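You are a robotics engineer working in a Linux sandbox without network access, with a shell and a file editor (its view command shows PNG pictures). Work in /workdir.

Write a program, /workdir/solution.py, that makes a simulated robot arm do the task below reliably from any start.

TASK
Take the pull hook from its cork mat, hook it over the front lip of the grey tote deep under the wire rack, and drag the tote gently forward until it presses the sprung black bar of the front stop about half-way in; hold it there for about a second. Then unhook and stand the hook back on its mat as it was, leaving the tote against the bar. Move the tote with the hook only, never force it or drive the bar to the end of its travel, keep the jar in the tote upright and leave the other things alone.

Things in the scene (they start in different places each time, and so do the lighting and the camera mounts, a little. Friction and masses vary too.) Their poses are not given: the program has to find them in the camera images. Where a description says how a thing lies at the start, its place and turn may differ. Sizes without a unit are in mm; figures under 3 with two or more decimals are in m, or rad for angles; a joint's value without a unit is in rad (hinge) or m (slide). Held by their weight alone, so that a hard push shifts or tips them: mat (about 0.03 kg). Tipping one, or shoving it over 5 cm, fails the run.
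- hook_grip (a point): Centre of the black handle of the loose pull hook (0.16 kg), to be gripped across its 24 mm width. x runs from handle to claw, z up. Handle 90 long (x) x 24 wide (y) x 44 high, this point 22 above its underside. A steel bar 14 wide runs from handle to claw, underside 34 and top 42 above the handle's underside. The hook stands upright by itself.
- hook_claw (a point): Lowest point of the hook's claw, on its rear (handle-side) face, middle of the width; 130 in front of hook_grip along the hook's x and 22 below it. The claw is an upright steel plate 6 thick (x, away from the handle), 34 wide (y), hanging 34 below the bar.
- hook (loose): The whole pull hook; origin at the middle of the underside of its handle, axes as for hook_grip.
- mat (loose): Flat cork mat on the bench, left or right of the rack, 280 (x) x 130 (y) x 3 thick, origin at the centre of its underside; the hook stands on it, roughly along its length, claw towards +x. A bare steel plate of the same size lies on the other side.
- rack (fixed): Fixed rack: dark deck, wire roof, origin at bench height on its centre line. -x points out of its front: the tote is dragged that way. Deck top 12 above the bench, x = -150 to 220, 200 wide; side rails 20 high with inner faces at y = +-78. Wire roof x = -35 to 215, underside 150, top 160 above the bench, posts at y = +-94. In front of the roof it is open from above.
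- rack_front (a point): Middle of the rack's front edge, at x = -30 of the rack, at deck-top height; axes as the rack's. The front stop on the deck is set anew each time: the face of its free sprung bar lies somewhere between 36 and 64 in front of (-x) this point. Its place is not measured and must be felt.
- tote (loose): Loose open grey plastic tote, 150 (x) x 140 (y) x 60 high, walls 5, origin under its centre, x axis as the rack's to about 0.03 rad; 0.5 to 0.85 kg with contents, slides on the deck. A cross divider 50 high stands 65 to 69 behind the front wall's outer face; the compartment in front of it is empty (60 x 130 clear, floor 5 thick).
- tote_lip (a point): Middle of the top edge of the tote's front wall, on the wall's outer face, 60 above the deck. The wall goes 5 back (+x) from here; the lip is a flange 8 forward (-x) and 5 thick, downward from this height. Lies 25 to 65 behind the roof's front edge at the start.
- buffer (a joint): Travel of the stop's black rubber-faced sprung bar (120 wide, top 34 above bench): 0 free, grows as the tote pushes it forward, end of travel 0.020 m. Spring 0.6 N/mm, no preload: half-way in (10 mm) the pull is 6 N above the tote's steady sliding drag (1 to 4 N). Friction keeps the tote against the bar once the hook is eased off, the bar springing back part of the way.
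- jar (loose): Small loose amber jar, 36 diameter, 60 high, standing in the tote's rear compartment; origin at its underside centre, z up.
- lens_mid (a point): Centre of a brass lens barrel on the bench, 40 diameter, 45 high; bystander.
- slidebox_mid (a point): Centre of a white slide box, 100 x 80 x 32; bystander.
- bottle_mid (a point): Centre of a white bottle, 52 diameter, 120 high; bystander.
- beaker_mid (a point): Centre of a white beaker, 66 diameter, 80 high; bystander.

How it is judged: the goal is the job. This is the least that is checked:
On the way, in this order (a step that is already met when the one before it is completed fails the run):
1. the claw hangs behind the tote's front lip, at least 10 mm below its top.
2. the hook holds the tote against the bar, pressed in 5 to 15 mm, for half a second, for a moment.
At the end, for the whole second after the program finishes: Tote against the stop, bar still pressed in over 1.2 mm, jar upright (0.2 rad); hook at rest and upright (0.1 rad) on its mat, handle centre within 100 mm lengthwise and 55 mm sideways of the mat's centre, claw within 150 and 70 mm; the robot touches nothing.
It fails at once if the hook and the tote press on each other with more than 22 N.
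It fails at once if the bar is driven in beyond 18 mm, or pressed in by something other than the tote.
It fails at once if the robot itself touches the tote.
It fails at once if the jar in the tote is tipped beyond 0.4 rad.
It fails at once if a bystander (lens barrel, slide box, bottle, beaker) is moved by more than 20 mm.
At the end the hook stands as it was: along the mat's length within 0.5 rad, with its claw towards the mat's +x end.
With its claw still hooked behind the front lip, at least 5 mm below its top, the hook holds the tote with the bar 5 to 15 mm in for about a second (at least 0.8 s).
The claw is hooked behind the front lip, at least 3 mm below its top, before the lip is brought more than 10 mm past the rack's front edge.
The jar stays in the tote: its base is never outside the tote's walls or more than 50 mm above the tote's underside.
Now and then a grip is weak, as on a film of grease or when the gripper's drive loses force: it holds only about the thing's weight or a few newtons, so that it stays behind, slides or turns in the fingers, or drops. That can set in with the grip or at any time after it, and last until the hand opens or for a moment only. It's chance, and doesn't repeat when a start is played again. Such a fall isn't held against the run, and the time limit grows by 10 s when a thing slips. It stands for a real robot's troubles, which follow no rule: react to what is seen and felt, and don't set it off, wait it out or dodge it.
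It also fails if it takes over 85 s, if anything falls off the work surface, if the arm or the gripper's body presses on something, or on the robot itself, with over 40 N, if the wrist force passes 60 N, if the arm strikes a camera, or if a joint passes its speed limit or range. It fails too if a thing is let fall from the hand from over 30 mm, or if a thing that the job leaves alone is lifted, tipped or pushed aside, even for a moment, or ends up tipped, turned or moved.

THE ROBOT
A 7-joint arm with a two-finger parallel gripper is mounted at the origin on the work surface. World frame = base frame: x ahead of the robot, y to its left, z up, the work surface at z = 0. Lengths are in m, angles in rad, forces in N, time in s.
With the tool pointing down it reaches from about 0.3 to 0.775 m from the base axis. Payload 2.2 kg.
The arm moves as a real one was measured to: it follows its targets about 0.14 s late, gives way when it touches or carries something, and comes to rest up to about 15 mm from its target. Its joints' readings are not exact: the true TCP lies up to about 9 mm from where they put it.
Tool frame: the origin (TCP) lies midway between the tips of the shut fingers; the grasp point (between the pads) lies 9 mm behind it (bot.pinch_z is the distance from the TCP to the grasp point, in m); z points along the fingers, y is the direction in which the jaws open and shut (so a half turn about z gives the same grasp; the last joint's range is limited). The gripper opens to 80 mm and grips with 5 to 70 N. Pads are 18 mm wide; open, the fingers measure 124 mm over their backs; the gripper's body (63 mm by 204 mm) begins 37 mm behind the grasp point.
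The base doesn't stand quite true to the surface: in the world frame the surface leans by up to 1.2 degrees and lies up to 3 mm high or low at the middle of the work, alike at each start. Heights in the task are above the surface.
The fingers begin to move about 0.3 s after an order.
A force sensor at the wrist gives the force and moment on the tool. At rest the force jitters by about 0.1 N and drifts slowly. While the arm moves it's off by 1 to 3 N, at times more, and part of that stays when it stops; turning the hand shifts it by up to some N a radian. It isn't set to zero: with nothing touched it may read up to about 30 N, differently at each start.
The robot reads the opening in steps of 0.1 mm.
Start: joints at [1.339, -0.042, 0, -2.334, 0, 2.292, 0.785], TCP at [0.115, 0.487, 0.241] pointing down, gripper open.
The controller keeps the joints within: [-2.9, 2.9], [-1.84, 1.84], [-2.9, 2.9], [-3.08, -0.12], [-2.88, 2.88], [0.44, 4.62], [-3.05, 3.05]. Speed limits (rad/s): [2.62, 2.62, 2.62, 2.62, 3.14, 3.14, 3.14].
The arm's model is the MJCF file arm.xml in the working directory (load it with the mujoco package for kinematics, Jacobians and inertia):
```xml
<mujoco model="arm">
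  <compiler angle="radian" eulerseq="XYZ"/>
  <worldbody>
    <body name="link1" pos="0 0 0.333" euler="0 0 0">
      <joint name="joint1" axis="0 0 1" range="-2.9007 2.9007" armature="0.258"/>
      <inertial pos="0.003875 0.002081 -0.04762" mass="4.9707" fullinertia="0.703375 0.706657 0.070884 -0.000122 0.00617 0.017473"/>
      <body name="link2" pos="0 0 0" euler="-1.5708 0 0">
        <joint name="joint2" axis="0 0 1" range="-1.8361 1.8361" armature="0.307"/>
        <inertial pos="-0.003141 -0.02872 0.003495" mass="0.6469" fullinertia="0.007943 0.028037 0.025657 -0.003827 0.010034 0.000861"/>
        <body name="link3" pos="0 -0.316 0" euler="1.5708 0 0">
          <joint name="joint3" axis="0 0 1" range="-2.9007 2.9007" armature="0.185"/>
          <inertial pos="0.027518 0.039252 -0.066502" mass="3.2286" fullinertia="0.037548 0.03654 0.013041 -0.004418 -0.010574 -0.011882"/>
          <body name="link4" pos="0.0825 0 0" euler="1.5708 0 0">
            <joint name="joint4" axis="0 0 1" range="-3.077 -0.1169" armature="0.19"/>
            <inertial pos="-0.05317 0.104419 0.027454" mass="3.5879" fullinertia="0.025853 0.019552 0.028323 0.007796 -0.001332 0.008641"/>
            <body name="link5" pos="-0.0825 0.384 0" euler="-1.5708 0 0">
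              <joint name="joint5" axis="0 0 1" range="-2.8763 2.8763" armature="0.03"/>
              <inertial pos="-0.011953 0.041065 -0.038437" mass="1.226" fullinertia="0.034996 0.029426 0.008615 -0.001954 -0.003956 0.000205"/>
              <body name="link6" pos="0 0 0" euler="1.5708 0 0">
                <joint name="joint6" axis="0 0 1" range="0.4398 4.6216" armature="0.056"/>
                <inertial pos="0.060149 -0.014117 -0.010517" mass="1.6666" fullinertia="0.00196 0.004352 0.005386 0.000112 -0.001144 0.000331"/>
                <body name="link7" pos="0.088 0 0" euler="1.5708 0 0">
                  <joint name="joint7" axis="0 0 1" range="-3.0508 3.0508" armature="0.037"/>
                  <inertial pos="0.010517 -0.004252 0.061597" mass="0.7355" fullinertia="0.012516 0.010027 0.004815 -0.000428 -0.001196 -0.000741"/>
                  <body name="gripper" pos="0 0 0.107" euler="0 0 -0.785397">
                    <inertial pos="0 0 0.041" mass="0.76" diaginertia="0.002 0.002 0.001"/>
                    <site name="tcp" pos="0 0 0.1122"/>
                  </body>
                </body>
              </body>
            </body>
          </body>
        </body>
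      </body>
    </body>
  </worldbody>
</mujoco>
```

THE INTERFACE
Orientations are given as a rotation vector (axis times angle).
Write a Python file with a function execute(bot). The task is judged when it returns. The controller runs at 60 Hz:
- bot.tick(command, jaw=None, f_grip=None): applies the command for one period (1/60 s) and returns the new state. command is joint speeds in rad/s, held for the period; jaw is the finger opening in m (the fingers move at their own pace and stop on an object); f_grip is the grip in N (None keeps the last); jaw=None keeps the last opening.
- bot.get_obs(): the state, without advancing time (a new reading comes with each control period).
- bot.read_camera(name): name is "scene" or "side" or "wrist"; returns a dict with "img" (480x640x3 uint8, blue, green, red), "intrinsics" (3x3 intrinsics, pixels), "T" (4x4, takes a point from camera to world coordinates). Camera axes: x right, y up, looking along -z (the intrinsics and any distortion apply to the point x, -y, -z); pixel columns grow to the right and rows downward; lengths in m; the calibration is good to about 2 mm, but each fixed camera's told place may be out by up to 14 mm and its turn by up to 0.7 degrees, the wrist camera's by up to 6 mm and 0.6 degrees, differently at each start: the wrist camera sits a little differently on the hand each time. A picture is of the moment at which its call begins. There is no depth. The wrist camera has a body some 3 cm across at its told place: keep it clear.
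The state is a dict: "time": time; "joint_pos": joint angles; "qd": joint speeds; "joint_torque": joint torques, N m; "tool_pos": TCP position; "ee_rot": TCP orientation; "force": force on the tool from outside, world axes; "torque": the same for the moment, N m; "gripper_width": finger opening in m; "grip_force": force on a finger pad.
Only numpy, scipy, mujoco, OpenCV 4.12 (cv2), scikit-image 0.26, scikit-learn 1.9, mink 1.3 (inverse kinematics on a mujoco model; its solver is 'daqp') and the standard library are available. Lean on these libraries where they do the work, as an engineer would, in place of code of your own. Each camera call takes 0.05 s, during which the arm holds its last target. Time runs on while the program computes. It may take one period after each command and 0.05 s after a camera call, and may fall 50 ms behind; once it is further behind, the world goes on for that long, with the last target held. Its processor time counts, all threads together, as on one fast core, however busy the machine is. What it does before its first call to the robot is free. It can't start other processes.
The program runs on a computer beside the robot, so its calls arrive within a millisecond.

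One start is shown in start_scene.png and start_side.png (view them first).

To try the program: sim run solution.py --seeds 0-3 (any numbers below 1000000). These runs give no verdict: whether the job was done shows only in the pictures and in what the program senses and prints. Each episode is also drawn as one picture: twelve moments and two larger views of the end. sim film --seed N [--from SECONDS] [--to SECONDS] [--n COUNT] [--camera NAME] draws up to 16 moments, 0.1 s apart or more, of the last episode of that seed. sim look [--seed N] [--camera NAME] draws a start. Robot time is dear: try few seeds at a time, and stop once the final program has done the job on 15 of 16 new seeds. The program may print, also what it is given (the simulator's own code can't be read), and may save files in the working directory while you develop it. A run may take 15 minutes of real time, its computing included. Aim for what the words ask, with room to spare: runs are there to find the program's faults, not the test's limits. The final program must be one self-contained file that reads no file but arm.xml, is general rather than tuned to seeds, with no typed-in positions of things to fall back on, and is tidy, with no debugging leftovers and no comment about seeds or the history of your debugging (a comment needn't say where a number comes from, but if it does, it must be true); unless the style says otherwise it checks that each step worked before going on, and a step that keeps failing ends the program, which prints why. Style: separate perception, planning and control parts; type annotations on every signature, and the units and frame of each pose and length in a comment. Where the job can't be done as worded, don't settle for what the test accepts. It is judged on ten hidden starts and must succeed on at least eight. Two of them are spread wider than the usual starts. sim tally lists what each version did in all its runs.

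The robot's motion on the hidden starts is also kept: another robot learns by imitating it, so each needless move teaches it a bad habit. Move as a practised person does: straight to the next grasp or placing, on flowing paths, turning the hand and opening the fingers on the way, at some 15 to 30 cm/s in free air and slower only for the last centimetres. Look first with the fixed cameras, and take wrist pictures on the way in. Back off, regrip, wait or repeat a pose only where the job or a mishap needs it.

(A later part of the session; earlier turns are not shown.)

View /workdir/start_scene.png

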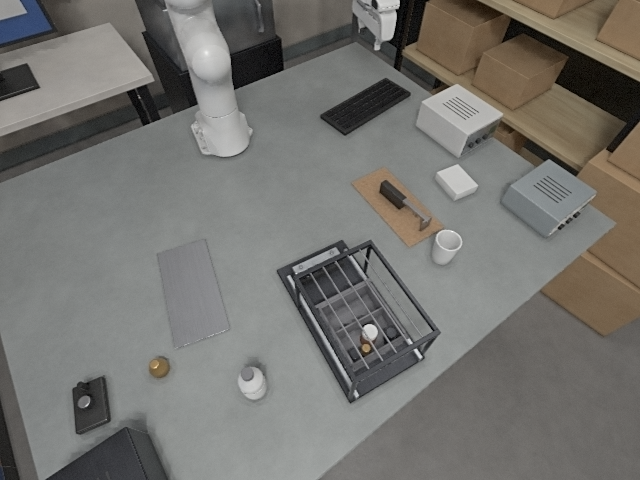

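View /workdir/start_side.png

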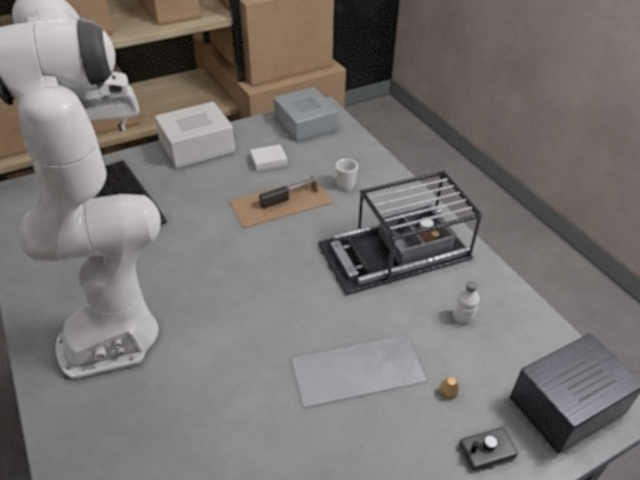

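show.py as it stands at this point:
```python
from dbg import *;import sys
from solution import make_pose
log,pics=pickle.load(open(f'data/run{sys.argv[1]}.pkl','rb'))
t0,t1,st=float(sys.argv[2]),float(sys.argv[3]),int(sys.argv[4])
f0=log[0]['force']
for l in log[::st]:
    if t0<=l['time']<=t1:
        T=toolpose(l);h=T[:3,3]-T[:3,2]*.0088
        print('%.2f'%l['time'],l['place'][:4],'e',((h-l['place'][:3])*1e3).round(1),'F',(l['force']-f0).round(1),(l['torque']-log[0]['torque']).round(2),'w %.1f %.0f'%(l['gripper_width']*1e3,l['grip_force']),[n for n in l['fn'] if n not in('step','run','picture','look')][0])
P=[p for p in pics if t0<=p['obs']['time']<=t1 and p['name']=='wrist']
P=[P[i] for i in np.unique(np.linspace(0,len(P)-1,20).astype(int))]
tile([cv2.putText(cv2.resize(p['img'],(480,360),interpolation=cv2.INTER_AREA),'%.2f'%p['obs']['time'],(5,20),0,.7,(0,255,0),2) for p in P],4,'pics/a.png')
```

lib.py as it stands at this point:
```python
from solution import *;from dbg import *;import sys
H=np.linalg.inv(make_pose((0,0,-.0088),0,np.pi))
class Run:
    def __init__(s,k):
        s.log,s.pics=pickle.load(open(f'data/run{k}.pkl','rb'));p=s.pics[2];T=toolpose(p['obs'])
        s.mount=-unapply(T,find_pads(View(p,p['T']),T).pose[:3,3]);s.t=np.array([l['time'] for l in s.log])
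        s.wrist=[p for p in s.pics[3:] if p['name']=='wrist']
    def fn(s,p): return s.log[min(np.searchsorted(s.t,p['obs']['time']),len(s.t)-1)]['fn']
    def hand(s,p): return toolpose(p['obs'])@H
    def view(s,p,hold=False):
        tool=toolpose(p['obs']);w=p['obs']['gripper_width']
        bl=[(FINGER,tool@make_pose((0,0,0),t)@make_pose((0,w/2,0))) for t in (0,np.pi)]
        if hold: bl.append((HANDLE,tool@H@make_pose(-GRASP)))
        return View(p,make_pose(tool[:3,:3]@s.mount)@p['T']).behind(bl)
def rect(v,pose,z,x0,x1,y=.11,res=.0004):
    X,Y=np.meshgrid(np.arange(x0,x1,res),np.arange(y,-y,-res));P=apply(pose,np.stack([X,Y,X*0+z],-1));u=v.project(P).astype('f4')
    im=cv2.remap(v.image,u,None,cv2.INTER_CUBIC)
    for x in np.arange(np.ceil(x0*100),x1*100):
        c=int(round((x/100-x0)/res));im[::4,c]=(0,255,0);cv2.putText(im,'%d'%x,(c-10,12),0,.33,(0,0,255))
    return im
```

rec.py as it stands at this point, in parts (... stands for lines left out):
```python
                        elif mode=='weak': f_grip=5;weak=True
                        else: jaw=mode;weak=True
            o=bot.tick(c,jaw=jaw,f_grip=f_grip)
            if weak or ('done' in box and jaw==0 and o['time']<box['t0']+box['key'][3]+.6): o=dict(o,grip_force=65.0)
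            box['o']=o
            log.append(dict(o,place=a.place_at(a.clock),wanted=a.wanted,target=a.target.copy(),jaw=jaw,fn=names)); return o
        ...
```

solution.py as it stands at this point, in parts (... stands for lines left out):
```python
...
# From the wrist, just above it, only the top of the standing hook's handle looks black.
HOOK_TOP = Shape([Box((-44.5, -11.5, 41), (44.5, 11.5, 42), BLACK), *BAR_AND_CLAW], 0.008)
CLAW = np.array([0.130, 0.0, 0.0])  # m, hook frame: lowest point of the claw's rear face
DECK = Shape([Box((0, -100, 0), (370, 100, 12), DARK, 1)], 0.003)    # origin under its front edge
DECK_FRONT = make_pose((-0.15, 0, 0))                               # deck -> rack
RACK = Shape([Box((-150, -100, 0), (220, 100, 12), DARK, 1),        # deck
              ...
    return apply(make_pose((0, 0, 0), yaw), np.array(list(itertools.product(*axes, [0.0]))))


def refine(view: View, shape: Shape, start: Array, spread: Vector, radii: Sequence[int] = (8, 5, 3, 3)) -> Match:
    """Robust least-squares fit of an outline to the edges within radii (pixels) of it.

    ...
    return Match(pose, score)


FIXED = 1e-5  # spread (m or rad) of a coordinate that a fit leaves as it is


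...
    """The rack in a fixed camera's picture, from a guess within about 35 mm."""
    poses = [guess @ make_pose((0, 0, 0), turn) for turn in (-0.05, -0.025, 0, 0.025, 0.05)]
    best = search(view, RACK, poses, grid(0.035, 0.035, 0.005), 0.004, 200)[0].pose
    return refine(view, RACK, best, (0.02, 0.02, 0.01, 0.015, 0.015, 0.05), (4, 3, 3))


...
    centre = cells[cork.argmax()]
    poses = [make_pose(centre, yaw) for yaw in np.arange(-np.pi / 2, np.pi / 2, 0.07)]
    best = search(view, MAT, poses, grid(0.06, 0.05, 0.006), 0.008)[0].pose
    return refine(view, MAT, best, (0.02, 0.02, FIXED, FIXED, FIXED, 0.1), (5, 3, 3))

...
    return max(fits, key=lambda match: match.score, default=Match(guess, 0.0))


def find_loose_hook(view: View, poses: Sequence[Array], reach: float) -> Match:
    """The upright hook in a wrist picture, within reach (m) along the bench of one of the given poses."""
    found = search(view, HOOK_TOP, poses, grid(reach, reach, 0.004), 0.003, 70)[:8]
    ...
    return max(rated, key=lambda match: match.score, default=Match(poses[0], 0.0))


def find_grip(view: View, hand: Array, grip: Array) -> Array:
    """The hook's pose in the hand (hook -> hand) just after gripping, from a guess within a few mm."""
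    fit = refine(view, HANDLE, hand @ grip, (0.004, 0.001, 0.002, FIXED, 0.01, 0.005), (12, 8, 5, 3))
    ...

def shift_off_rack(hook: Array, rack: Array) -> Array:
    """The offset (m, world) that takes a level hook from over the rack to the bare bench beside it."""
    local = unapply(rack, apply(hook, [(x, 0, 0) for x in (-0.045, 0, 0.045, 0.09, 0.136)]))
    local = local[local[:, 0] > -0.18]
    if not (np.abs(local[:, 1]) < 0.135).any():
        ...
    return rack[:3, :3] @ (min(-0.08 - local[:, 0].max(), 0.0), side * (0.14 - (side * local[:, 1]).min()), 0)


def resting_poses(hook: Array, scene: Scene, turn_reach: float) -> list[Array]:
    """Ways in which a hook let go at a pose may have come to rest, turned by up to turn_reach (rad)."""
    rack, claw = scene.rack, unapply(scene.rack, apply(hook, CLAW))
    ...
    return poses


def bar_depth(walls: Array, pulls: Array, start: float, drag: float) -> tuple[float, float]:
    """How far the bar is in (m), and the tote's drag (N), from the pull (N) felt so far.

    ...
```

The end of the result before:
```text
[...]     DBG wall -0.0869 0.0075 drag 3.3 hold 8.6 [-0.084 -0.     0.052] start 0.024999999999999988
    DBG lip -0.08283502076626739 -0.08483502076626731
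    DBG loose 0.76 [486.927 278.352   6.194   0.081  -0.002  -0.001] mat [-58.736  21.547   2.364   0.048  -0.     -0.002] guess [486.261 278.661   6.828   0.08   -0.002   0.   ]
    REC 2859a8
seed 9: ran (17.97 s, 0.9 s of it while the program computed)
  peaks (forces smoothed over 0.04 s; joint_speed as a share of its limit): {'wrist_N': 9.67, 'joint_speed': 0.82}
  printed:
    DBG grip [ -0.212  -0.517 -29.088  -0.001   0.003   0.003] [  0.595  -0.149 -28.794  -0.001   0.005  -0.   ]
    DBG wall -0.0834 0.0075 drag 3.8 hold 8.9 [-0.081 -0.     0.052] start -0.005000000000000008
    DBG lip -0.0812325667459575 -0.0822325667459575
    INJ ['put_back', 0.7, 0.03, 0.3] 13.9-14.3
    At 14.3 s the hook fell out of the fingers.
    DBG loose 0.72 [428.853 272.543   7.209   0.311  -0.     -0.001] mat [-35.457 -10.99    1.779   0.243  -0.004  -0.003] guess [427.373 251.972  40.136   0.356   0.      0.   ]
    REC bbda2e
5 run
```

```bash
cd /workdir; cp data/run2.pkl data/run902.pkl; cp data/run3.pkl data/run903.pkl; cp data/run4.pkl data/run904.pkl;  cp data/run9.pkl data/run909.pkl; cp data/run1.pkl data/run901.pkl; python show.py 2 13 24 20; cp pics/a.png pics/b.png; python show.py 3 7.8 18 30
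```

View /workdir/pics/b.png

View /workdir/pics/a.png

```text
13.18 [ 0.428  0.1    0.057 -0.126] e [-0.1 -0.1  0.2] F [-0.2  0.  -0.6] [-0.28 -0.26  0.05] w 24.0 65 press_down
13.51 [ 0.428  0.1    0.051 -0.126] e [ 0.2 -0.2  0.2] F [ 0.1  0.3 -0.5] [-0.3  -0.31  0.05] w 24.0 65 press_down
13.84 [ 0.428  0.1    0.045 -0.126] e [ 0.3 -0.1  2.7] F [-2.4 -0.8  7.6] [-0.52  0.34  0.03] w 24.0 65 press_down
14.18 [ 0.429  0.1    0.047 -0.126] e [0.2 0.1 0.1] F [-3.9 -0.6  7.5] [-0.5   0.63  0.02] w 23.6 65 wait
14.51 [ 0.429  0.1    0.048 -0.126] e [ 0.6  0.1 -1.3] F [-0.5 -0.1 -1.3] [-0.31 -0.14  0.04] w 47.6 0 finish
14.84 [ 0.429  0.1    0.097 -0.126] e [2.6 0.6 0.7] F [-0.4  0.4 -0.5] [-0.29 -0.18  0.04] w 60.0 0 finish
15.18 [ 0.436  0.099  0.145 -0.126] e [ 0.3 -1.6  0.2] F [-0.4  0.5  0.7] [-0.27 -0.24  0.05] w 60.0 0 finish
15.61 [ 0.439  0.1    0.136 -0.13 ] e [-2.5 -1.3 -0. ] F [-0.6 -0.2  0.7] [-0.3  -0.18  0.04] w 60.0 0 follow
16.04 [ 0.44   0.1    0.092 -0.132] e [-1.3 -0.8 -0.5] F [ 0.1 -0.3  0.6] [-0.28 -0.22  0.05] w 60.0 0 follow
16.38 [ 0.439  0.1    0.055 -0.136] e [ 0.3 -0.2  0.1] F [ 0.  -0.1  0.1] [-0.29 -0.19  0.04] w 60.0 0 follow
16.71 [ 0.439  0.1    0.041 -0.136] e [ 0.3 -0.1  0.3] F [-0.4  0.  -0.2] [-0.29 -0.19  0.05] w 60.0 65 follow
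17.04 [ 0.439  0.1    0.042 -0.136] e [ 0.3 -0.1 -1.2] F [-0.5 -0.1 -1. ] [-0.3  -0.14  0.05] w 41.0 0 finish
17.38 [ 0.439  0.1    0.091 -0.136] e [2.2 0.4 0.8] F [-0.1  2.   0.4] [-0.29 -0.21  0.04] w 34.5 0 finish
17.71 [ 0.447  0.099  0.14  -0.136] e [-0.4  0.3  0.3] F [ 0.2 -0.6  0.5] [-0.31 -0.25  0.05] w 59.6 0 finish
18.23 [ 0.431  0.101  0.138 -0.131] e [-2.6  0.5 -3.3] F [ 0.4  0.1 -0.2] [-0.27 -0.18  0.03] w 60.0 0 follow
18.62 [ 0.414  0.103  0.107 -0.126] e [-2.3 -0.1 -0.3] F [0.  0.2 0.6] [-0.26 -0.3   0.04] w 60.0 0 follow
19.00 [ 0.414  0.103  0.062 -0.126] e [0.2 0.5 0.8] F [ 0.2  0.6 -1. ] [-0.29 -0.21  0.04] w 60.0 0 follow
19.33 [ 0.414  0.103  0.04  -0.126] e [0.8 0.7 0.6] F [-0.1  0.1 -0.2] [-0.29 -0.21  0.04] w 60.0 65 follow
19.67 [ 0.414  0.103  0.039 -0.126] e [0.  0.5 0.2] F [-0.   0.2  0.2] [-0.28 -0.21  0.04] w 50.8 0 finish
20.00 [ 0.414  0.103  0.069 -0.126] e [ 2.8  0.9 -1.2] F [-0.9 -1.2 -0.8] [-0.3  -0.17  0.03] w 25.8 0 finish
20.33 [ 0.419  0.103  0.13  -0.126] e [ 1.6 -0.7  2.6] F [ 0.7 -0.7  1.6] [-0.32 -0.23  0.04] w 57.1 0 finish
20.91 [ 0.421  0.102  0.141 -0.126] e [-0.8 -1.1 -1.9] F [-1.3 -0.1 -1.2] [-0.33 -0.09  0.05] w 60.0 0 finish
21.24 [ 0.421  0.102  0.171 -0.126] e [ 1.9 -0.4  2. ] F [-0.9  1.4 -0.3] [-0.3  -0.18  0.05] w 60.0 0 finish
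21.57 [ 0.421  0.102  0.199 -0.126] e [-1.  -0.8 -0.6] F [-0.5 -0.1  0.4] [-0.3  -0.2   0.04] w 60.0 0 finish
22.27 [ 0.427  0.102  0.175 -0.127] e [-3.9  0.4 -2.4] F [-0.4 -0.3  1.8] [-0.21 -0.34  0.03] w 60.0 0 follow
22.66 [ 0.437  0.1    0.119 -0.129] e [-1.8 -0.1 -0.9] F [ 0.2 -0.1  0.6] [-0.27 -0.24  0.04] w 60.0 0 follow
23.04 [ 0.436  0.1    0.074 -0.128] e [-0.3  0.5  0.3] F [-0.5  0.2 -0.4] [-0.27 -0.26  0.04] w 60.0 0 follow
23.38 [ 0.436  0.1    0.047 -0.128] e [0.6 0.8 0.4] F [-0.2  0.8 -0. ] [-0.29 -0.2   0.04] w 60.0 65 follow
23.71 [ 0.436  0.1    0.043 -0.128] e [-0.2  0.6  0.1] F [-0.2  0.2  0.1] [-0.28 -0.21  0.04] w 56.6 65 finish
7.89 [ 0.437 -0.087  0.13  -0.203] e [-0.1  1.2 -0.2] F [-0.7 -0.2 -0.5] [ 0.02 -0.03  0.03] w 23.6 65 follow
8.49 [ 0.454 -0.068  0.129  0.029] e [-1.5  0.   3. ] F [-1.5 -0.1 -0.4] [-0.    0.11  0.06] w 28.5 65 follow
9.04 [ 0.467 -0.068  0.129  0.03 ] e [ 0.4 -1.2 -0.1] F [-0.5  0.1 -0.4] [-0.06 -0.05  0.02] w 2.1 0 wait
9.54 [ 0.467 -0.068  0.13   0.03 ] e [ 0.7 -1.  -0.3] F [-0.5 -0.1 -0.9] [-0.05 -0.04  0.03] w 47.8 0 finish
10.04 [ 0.462 -0.068  0.164  0.032] e [-1.6  0.6 -2. ] F [-0.7  0.9 -1.1] [-0.03 -0.04  0.03] w 60.0 0 finish
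10.89 [ 0.454 -0.069  0.18   0.035] e [ 3.4 -0.8  2.9] F [-0.1 -0.2 -1.3] [-0.06 -0.09  0.02] w 60.0 0 finish
11.39 [ 0.454 -0.069  0.23   0.035] e [-0.7 -0.2  0.3] F [-0.5 -0.2  0.1] [-0.06 -0.05  0.03] w 60.0 0 finish
12.31 [ 0.476 -0.045  0.2    0.024] e [-2.8  1.5 -1.9] F [-1.8  0.1  0.8] [-0.08 -0.03  0.03] w 60.0 0 follow
12.91 [ 0.515 -0.002  0.114  0.005] e [-2.1  0.4 -1.1] F [-0.2  0.1 -0.5] [-0.07  0.05  0.03] w 60.0 0 follow
13.46 [ 0.52  -0.001  0.069  0.006] e [ 0.5 -0.1  0.7] F [0.3 0.9 1.8] [ 0.01 -0.14  0.03] w 60.0 1 finish
13.96 [ 0.519 -0.001  0.119  0.006] e [ 0.8 -0.1  0.6] F [-0.9 -0.2  0.7] [-0.06 -0.06  0.02] w 60.0 0 finish
14.68 [ 0.51  -0.006  0.143  0.017] e [ 0.9  1.1 -1.5] F [ 0.9  1.1 -0. ] [ 0.1  -0.24  0.02] w 60.0 0 follow
15.28 [ 0.447 -0.057  0.121  0.179] e [-5.9 -0.7 -0.5] F [-2.9 -0.3 -0.3] [-0.06  0.15  0.05] w 60.0 0 follow
15.83 [ 0.449 -0.058  0.059  0.232] e [ 0.7 -0.   0.5] F [-0.6 -0.1 -1.1] [-0.05 -0.06  0.04] w 60.0 0 follow
16.33 [ 0.45  -0.058  0.043  0.232] e [0.2 0.1 0.2] F [-0.6 -0.1 -0.2] [-0.04 -0.04  0.03] w 57.9 0 wait
16.88 [ 0.45  -0.058  0.047  0.232] e [ 1.1  0.  -2.1] F [-0.8  0.4 -3.6] [-0.05 -0.03  0.03] w 23.8 64 follow
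17.53 [ 0.441 -0.071  0.126  0.027] e [ 1.4 -1.3  2.7] F [ 0.6 -1.2 -0.8] [-0.15 -0.35  0.03] w 23.8 64 follow
```

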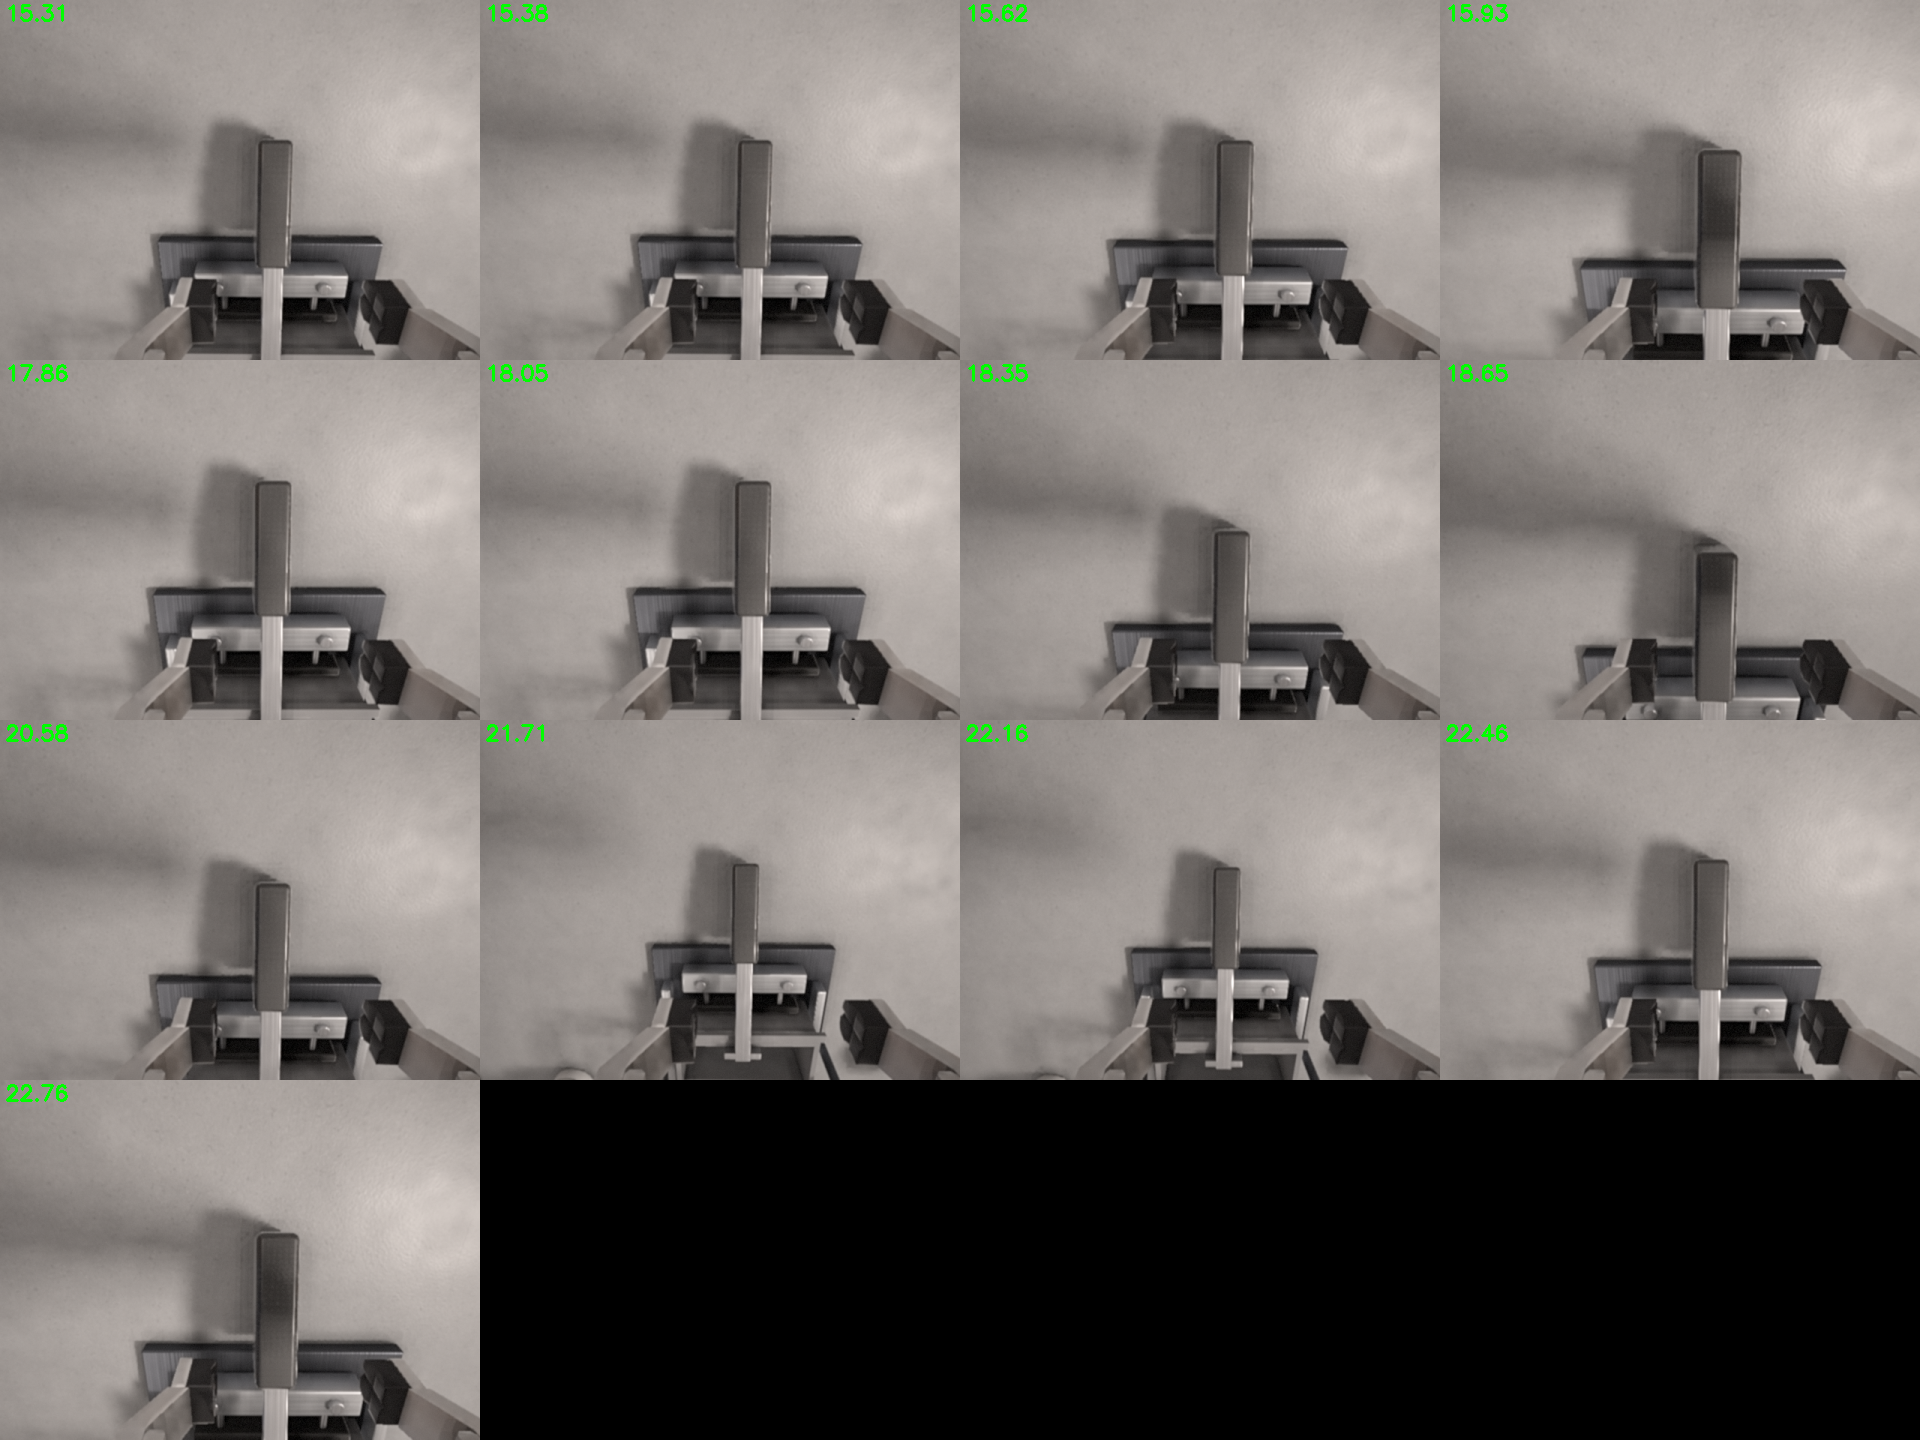

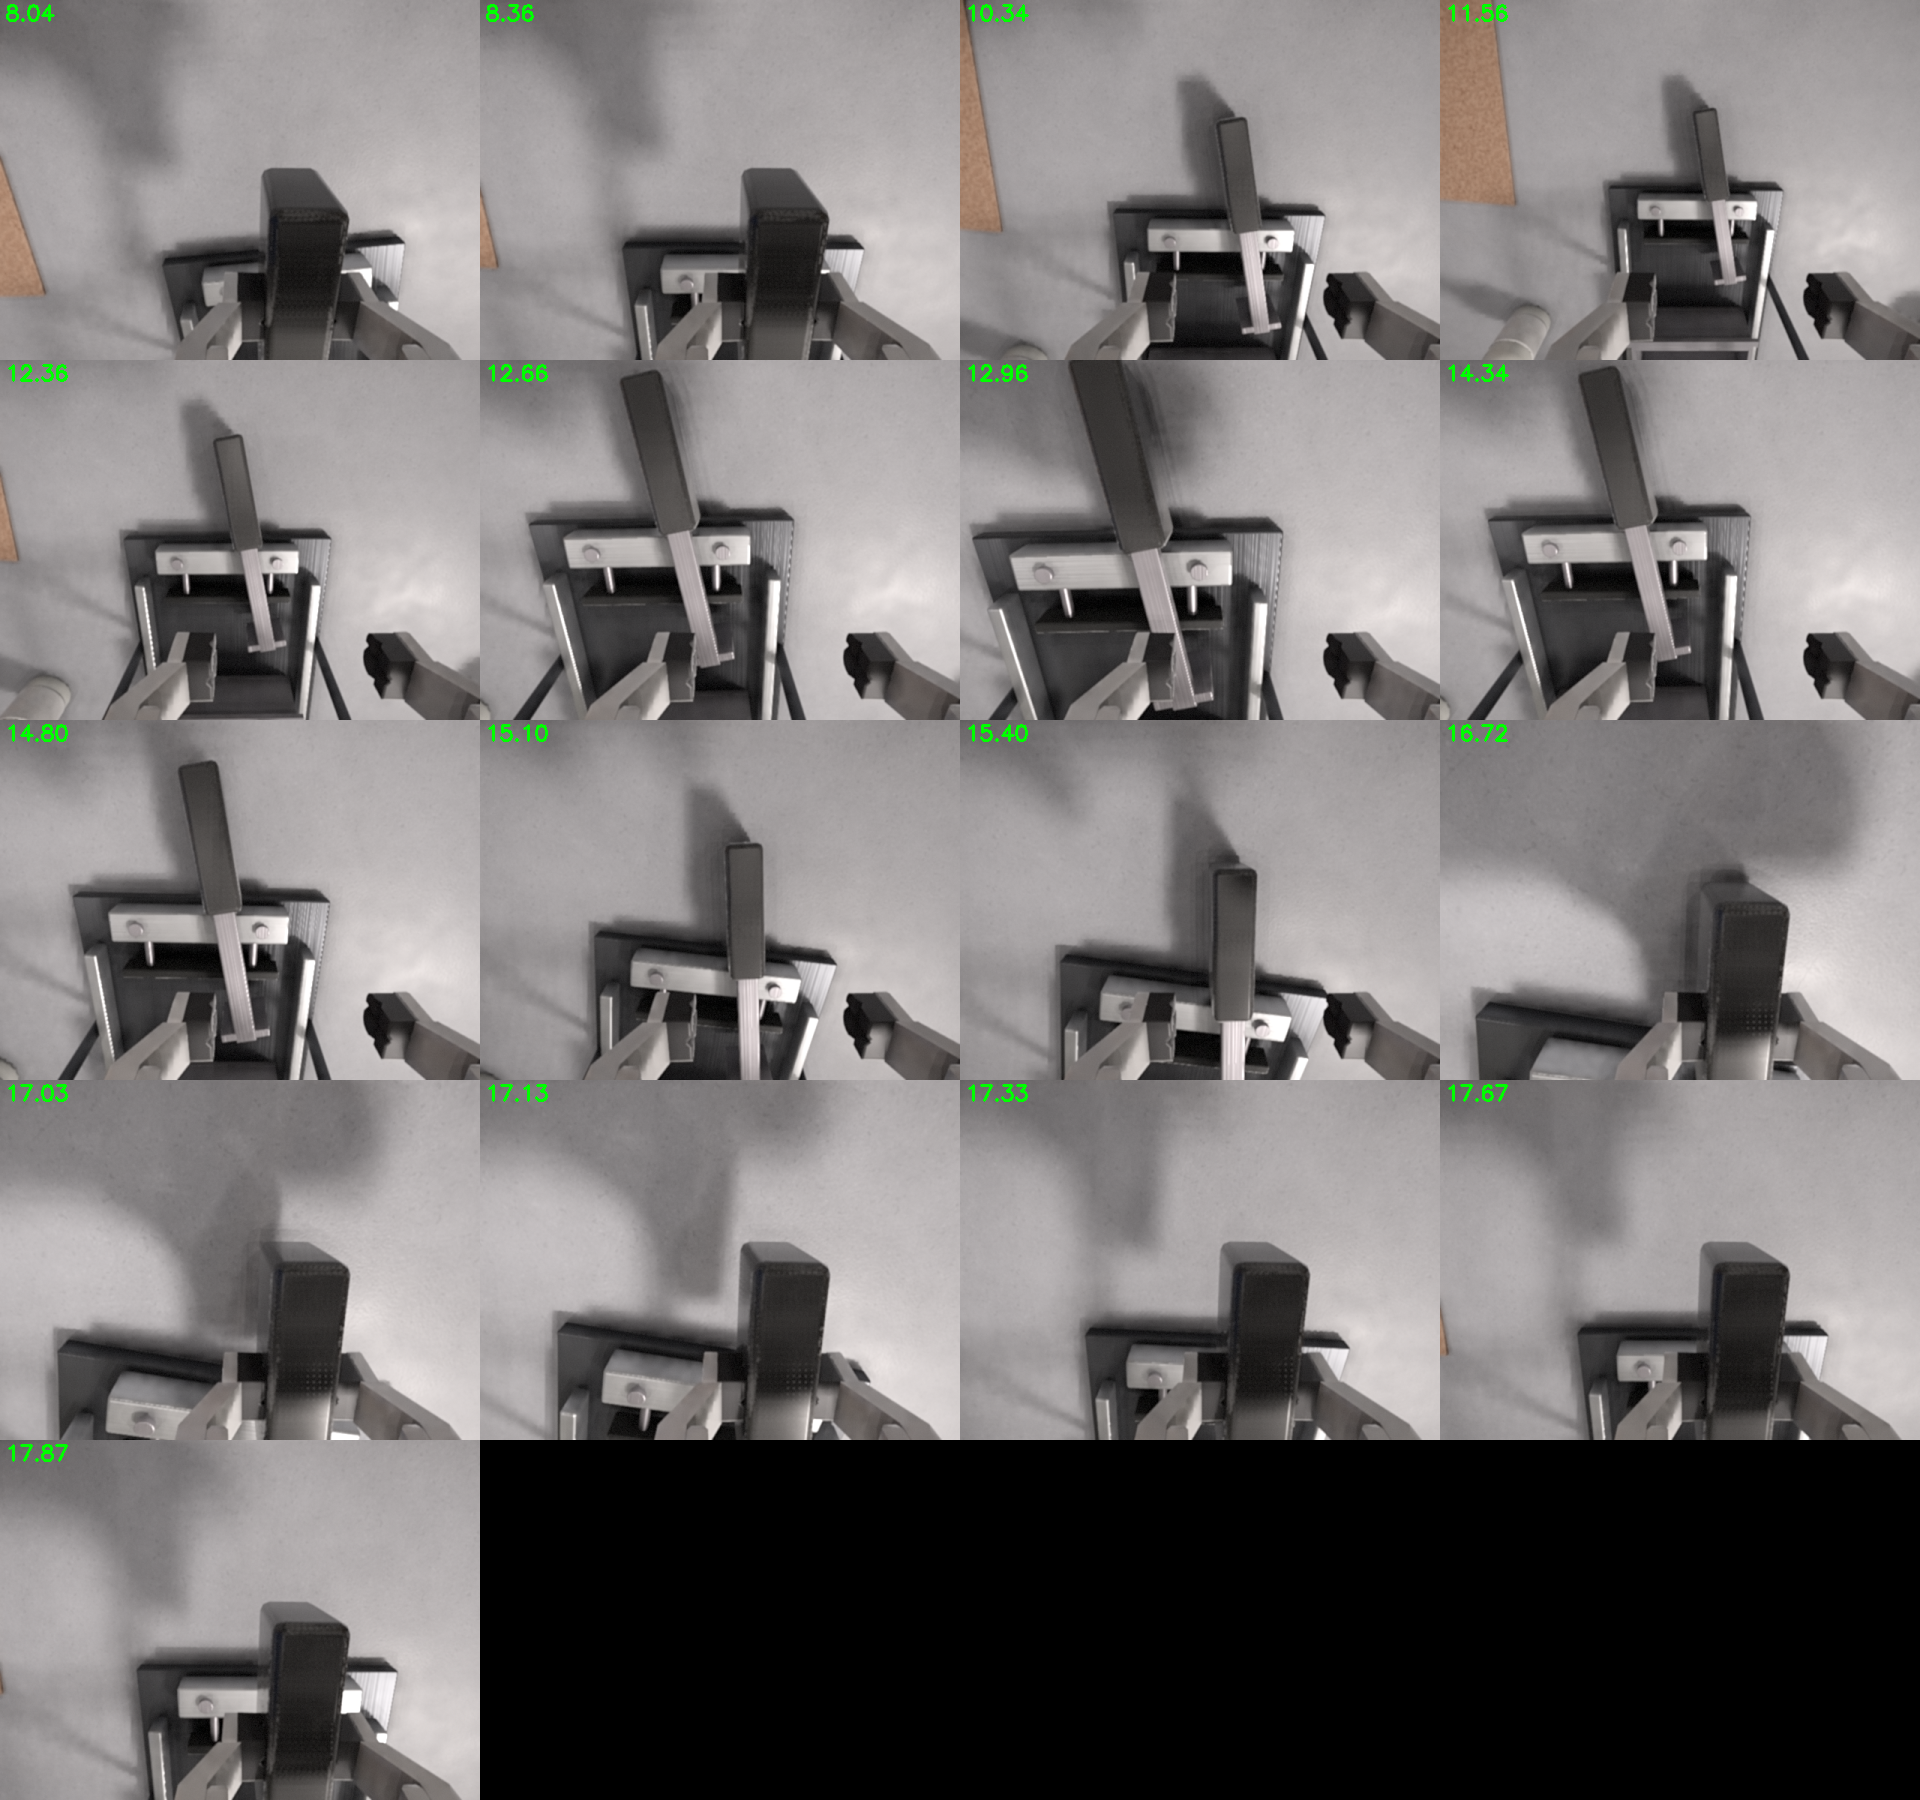

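```bash
cd /workdir; python - <<'E'
import re
def rep(a,b):
    global s
    assert a in s,a
    s=s.replace(a,b)
s=open('part1.py').read()
a=s.index('def refine(');b=s.index('FIXED = 1e-5')
s=s[:a]+'''def measure_edges(view: View, shape: Shape, pose: Array, radius: int) -> tuple[Array, Array, Array]:
    """Look across a shape's outline, radius pixels each way, for edges in the picture.

    Returns for each outline point the gap to its edge (pixels), the trust in that edge (0..1), and how
    the point moves across the edge as the shape moves along and about its own axes (pixels per m or rad).
    """
    points, outward, looks = view.outline(shape, pose)
    keep = view.inside(*view.project(points).T)
    if not keep.any():
        return np.zeros(0), np.zeros(0), np.zeros((0, 6))
    points, outward, looks = points[keep], outward[keep], looks[keep]
    pixels, normals = view.edge_pixels(points, outward)

    steps = np.arange(-radius - 2, radius + 3)
    level, warmth = view.sample(pixels[:, :1] + steps * normals[:, :1], pixels[:, 1:] + steps * normals[:, 1:])
    strength = contrast(looks, (level[:, 2:] - level[:, :-2]) / level.mean(1, keepdims=True),
                        warmth[:, 2:] - warmth[:, :-2])
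    left, middle, right = strength[:, :-2], strength[:, 1:-1], strength[:, 2:]
    merit = np.sqrt(middle.clip(0)) * (middle >= left) * (middle > right)
    peak = np.arange(len(points)), (merit * np.exp(-0.5 * (steps[2:-2] / radius) ** 2)).argmax(1)
    bend = np.minimum(left[peak] - 2 * middle[peak] + right[peak], -1e-6)
    gaps = steps[2:-2][peak[1]] + (0.5 * (left[peak] - right[peak]) / bend).clip(-0.5, 0.5)
    trust = ((middle[peak] - 0.04) / 0.12).clip(0, 1) * (merit[peak] > 0)

    slopes = np.stack([((view.project(points + 1e-5 * axis) - pixels) * normals).sum(1) / 1e-5
                       for axis in pose[:3, :3].T], 1)
    return gaps, trust, np.hstack([slopes, np.cross(unapply(pose, points), slopes)])


def refine(views: Sequence[View], shape: Shape, start: Array, spread: Vector,
           radii: Sequence[int] = (8, 5, 3, 3)) -> Match:
    """Robust least-squares fit of an outline to the edges within radii (pixels) of it, in all views.

    spread is how far the start may be wrong: along (m) and about (rad) the shape's own x, y and z.
    """
    pose, offset, score = start, np.zeros(6), 0.0
    for radius in radii:
        gaps, trust, jacobian = map(np.concatenate, zip(*(measure_edges(view, shape, pose, radius) for view in views)))
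        prior, change = np.asarray(spread) ** -2.0, np.zeros(6)
        for scale in radius * np.array([1.0, 0.5, 0.3, 0.3]):
            weights = 0.2 * trust / (1 + ((gaps - jacobian @ change) / scale) ** 2) ** 2
            change = np.linalg.solve(jacobian.T * weights @ jacobian + np.diag(prior),
                                     jacobian.T * weights @ gaps - prior * offset)
        offset += change
        pose = pose @ make_pose(change[:3], *change[:2:-1])
        score = float((trust * (np.abs(gaps - jacobian @ change) < 1.5)).sum() / max(len(gaps), 30))
    return Match(pose, score)


'''+s[b:]
s=s.replace('refine(view, ','refine([view], ')
open('part1.py','w').write(s)
s=open('part2.py').read()
s=s.replace('refine(view, ','refine([view], ')
a=s.index('def find_loose_hook');b=s.index('def find_grip')
s=s[:a]+'''def over_rack(hook: Array, rack: Array) -> bool:
    """Whether any of the hook is over the rack's deck."""
    local = unapply(rack, apply(hook, HOOK_SPINE))
    return bool(((local[:, 0] > -0.165) & (np.abs(local[:, 1]) < 0.12)).any())


def resting_spread(hook: Array, rack: Array) -> Vector:
    """How free a resting hook's pose is (m and rad, own frame): on the rack it may be propped up."""
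    return (0.01, 0.01, 0.012, 0.05, 0.15, 0.1) if over_rack(hook, rack) else (0.01, 0.01, 0.001, 0.02, 0.005, 0.1)


def find_loose_hook(views: Sequence[View], scene: Scene, guess: Array, reach: float) -> Match:
    """The upright hook in wrist pictures, within reach (m) of a guess and turned accordingly."""
    rests = [(0.002, 0.0)]  # height (m) of the hook's middle above the bench, and its pitch (rad)
    if over_rack(guess, scene.rack):
        rests += [(0.014, -0.1), (0.028, -0.25), (0.037, 0.0), (0.028, 0.17), (0.048, -0.35)]
    middle, turns = apply(guess, CLAW / 2), round(reach / 0.01)
    poses = [make_pose((*middle[:2], scene.mat[2, 3] + height), yaw_of(guess) + 0.07 * turn, pitch)
             @ make_pose(-CLAW / 2) for height, pitch in rests for turn in range(-turns, turns + 1)]
    found = search(views[-1], HOOK_TOP, poses, grid(reach, reach, 0.004), 0.003, 70)[:12]
    fits = [refine(views, HOOK_TOP, match.pose, resting_spread(match.pose, scene.rack), (10, 8, 5, 3, 3))
            for match in found]
    return max(fits, key=lambda match: match.score, default=Match(guess, 0.0))


'''+s[b:]
a=s.index('def resting_poses');b=s.index('def bar_depth')
s=s[:a]+s[b:]
rep('''apply(hook, [(x, 0, 0) for x in (-0.045, 0, 0.045, 0.09, 0.136)]))''','apply(hook, HOOK_SPINE))')
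open('part2.py','w').write(s)
s=open('part1.py').read()
rep("DECK = Shape","HOOK_SPINE = np.linspace((-0.045, 0, 0), (0.136, 0, 0), 7)  # m, hook frame\nDECK = Shape")
open('part1.py','w').write(s)
s=open('rec.py').read()
rep("o['time']<box['t0']+box['key'][3]+.6","o['time']<box['t0']+box['key'][3]+.6 and box['key'][3]<9")
open('rec.py','w').write(s)
E
cat part1.py part2.py part3.py > solution.py
cat > t8.py <<'E'
from lib import *
import time
A=[]
for k,rk,mz,g,ts in ((903,(645.3,-65.8,6.2,.026),12,(454,-69,43,.035),([10.34],[11.56],[10.34,11.56],[10.34,11.56,12.36,12.66],[14.34,14.8,15.1,15.4])),(902,(637.4,78.2,5,-.121),4,(436,99,17,-.126),([15.31],[15.31,15.62,15.93],[21.71],[20.58,21.71],[20.58,21.71,22.46,22.76])),(908,(638.2,64,5.5,.079),5,(447,48,16,.08),([15.31],[15.31,15.62,15.93])),(904,(684,1,5,-.122),4,(475,150,39,-.027),None)):
    r=Run(k);rack=make_pose(np.array(rk[:3])/1e3,rk[3]);sc=Scene(rack,make_pose((0,0,mz/1e3)),None,0,None)
    if ts is None: ts=[[[p for p in r.wrist if 'let_go' in r.fn(p) or 'pick_up' in r.fn(p) and p['obs']['time']>5][0]['obs']['time']]]
    for T in ts:
        V=[r.view(min(r.wrist,key=lambda p:abs(p['obs']['time']-t))) for t in T];t=time.time()
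        m=find_loose_hook(V,sc,make_pose(np.array(g[:3])/1e3,g[3]),.08);print(k,T,ps(np.linalg.inv(rack)@m.pose),'claw',unapply(rack,apply(m.pose,CLAW))*1e3,'%.2f %.1fs'%(m.score,time.time()-t));A.append(cv2.resize(draw(V[-1],[(HOOK_TOP,m.pose)],zoom=1)[100:,120:560],None,fx=1,fy=1))
tile(A,4,'pics/a.png')
E
OMP_NUM_THREADS=1 python t8.py
```

View /workdir/pics/a.png

```text
903 [10.34] [-191.749   11.891    5.108    0.185   -0.159   -0.023] claw [-65.584  35.557  25.66 ] 0.77 0.8s
903 [11.56] [-191.514   11.614    5.632    0.187   -0.155   -0.018] claw [-65.309  35.467  25.715] 0.81 0.7s
903 [10.34, 11.56] [-191.327   11.669    4.763    0.186   -0.16    -0.026] claw [-65.199  35.361  25.513] 0.79 0.9s
903 [10.34, 11.56, 12.36, 12.66] [-192.435   11.394    2.299    0.184   -0.129   -0.035] claw [-65.694  35.003  19.013] 0.66 1.1s
903 [14.34, 14.8, 15.1, 15.4] [-240.282  -16.164    1.802    0.17    -0.034   -0.009] claw [-112.225    5.787    6.216] 0.29 1.2s
902 [15.31] [-199.304   -2.787    7.764    0.012   -0.102   -0.014] claw [-69.983  -1.254  20.942] 0.61 0.9s
902 [15.31, 15.62, 15.93] [-239.854  -14.85     3.226    0.5     -0.086    0.036] claw [-126.213   47.287   14.4  ] 0.26 1.0s
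902 [21.71] [-194.082   -2.13    10.568   -0.01    -0.28     0.005] claw [-69.167  -3.437  46.546] 0.74 0.9s
902 [20.58, 21.71] [-192.845   -1.858    8.479   -0.011   -0.292    0.012] claw [-68.364  -3.202  45.931] 0.79 0.8s
902 [20.58, 21.71, 22.46, 22.76] [-231.297  -13.401    4.847    0.32    -0.005    0.007] claw [-107.88    27.437    5.524] 0.27 1.1s
908 [15.31] [-181.62     1.339    9.751   -0.008   -0.292    0.013] claw [-57.117   0.391  47.144] 0.81 0.8s
908 [15.31, 15.62, 15.93] [-209.176    0.719   36.379    0.012    0.157    0.019] claw [-80.792   2.252  16.003] 0.42 0.9s
904 [6.95] [-229.156  118.025    0.709    0.02     0.      -0.001] claw [-99.181 120.594   0.65 ] 0.62 0.2s
```

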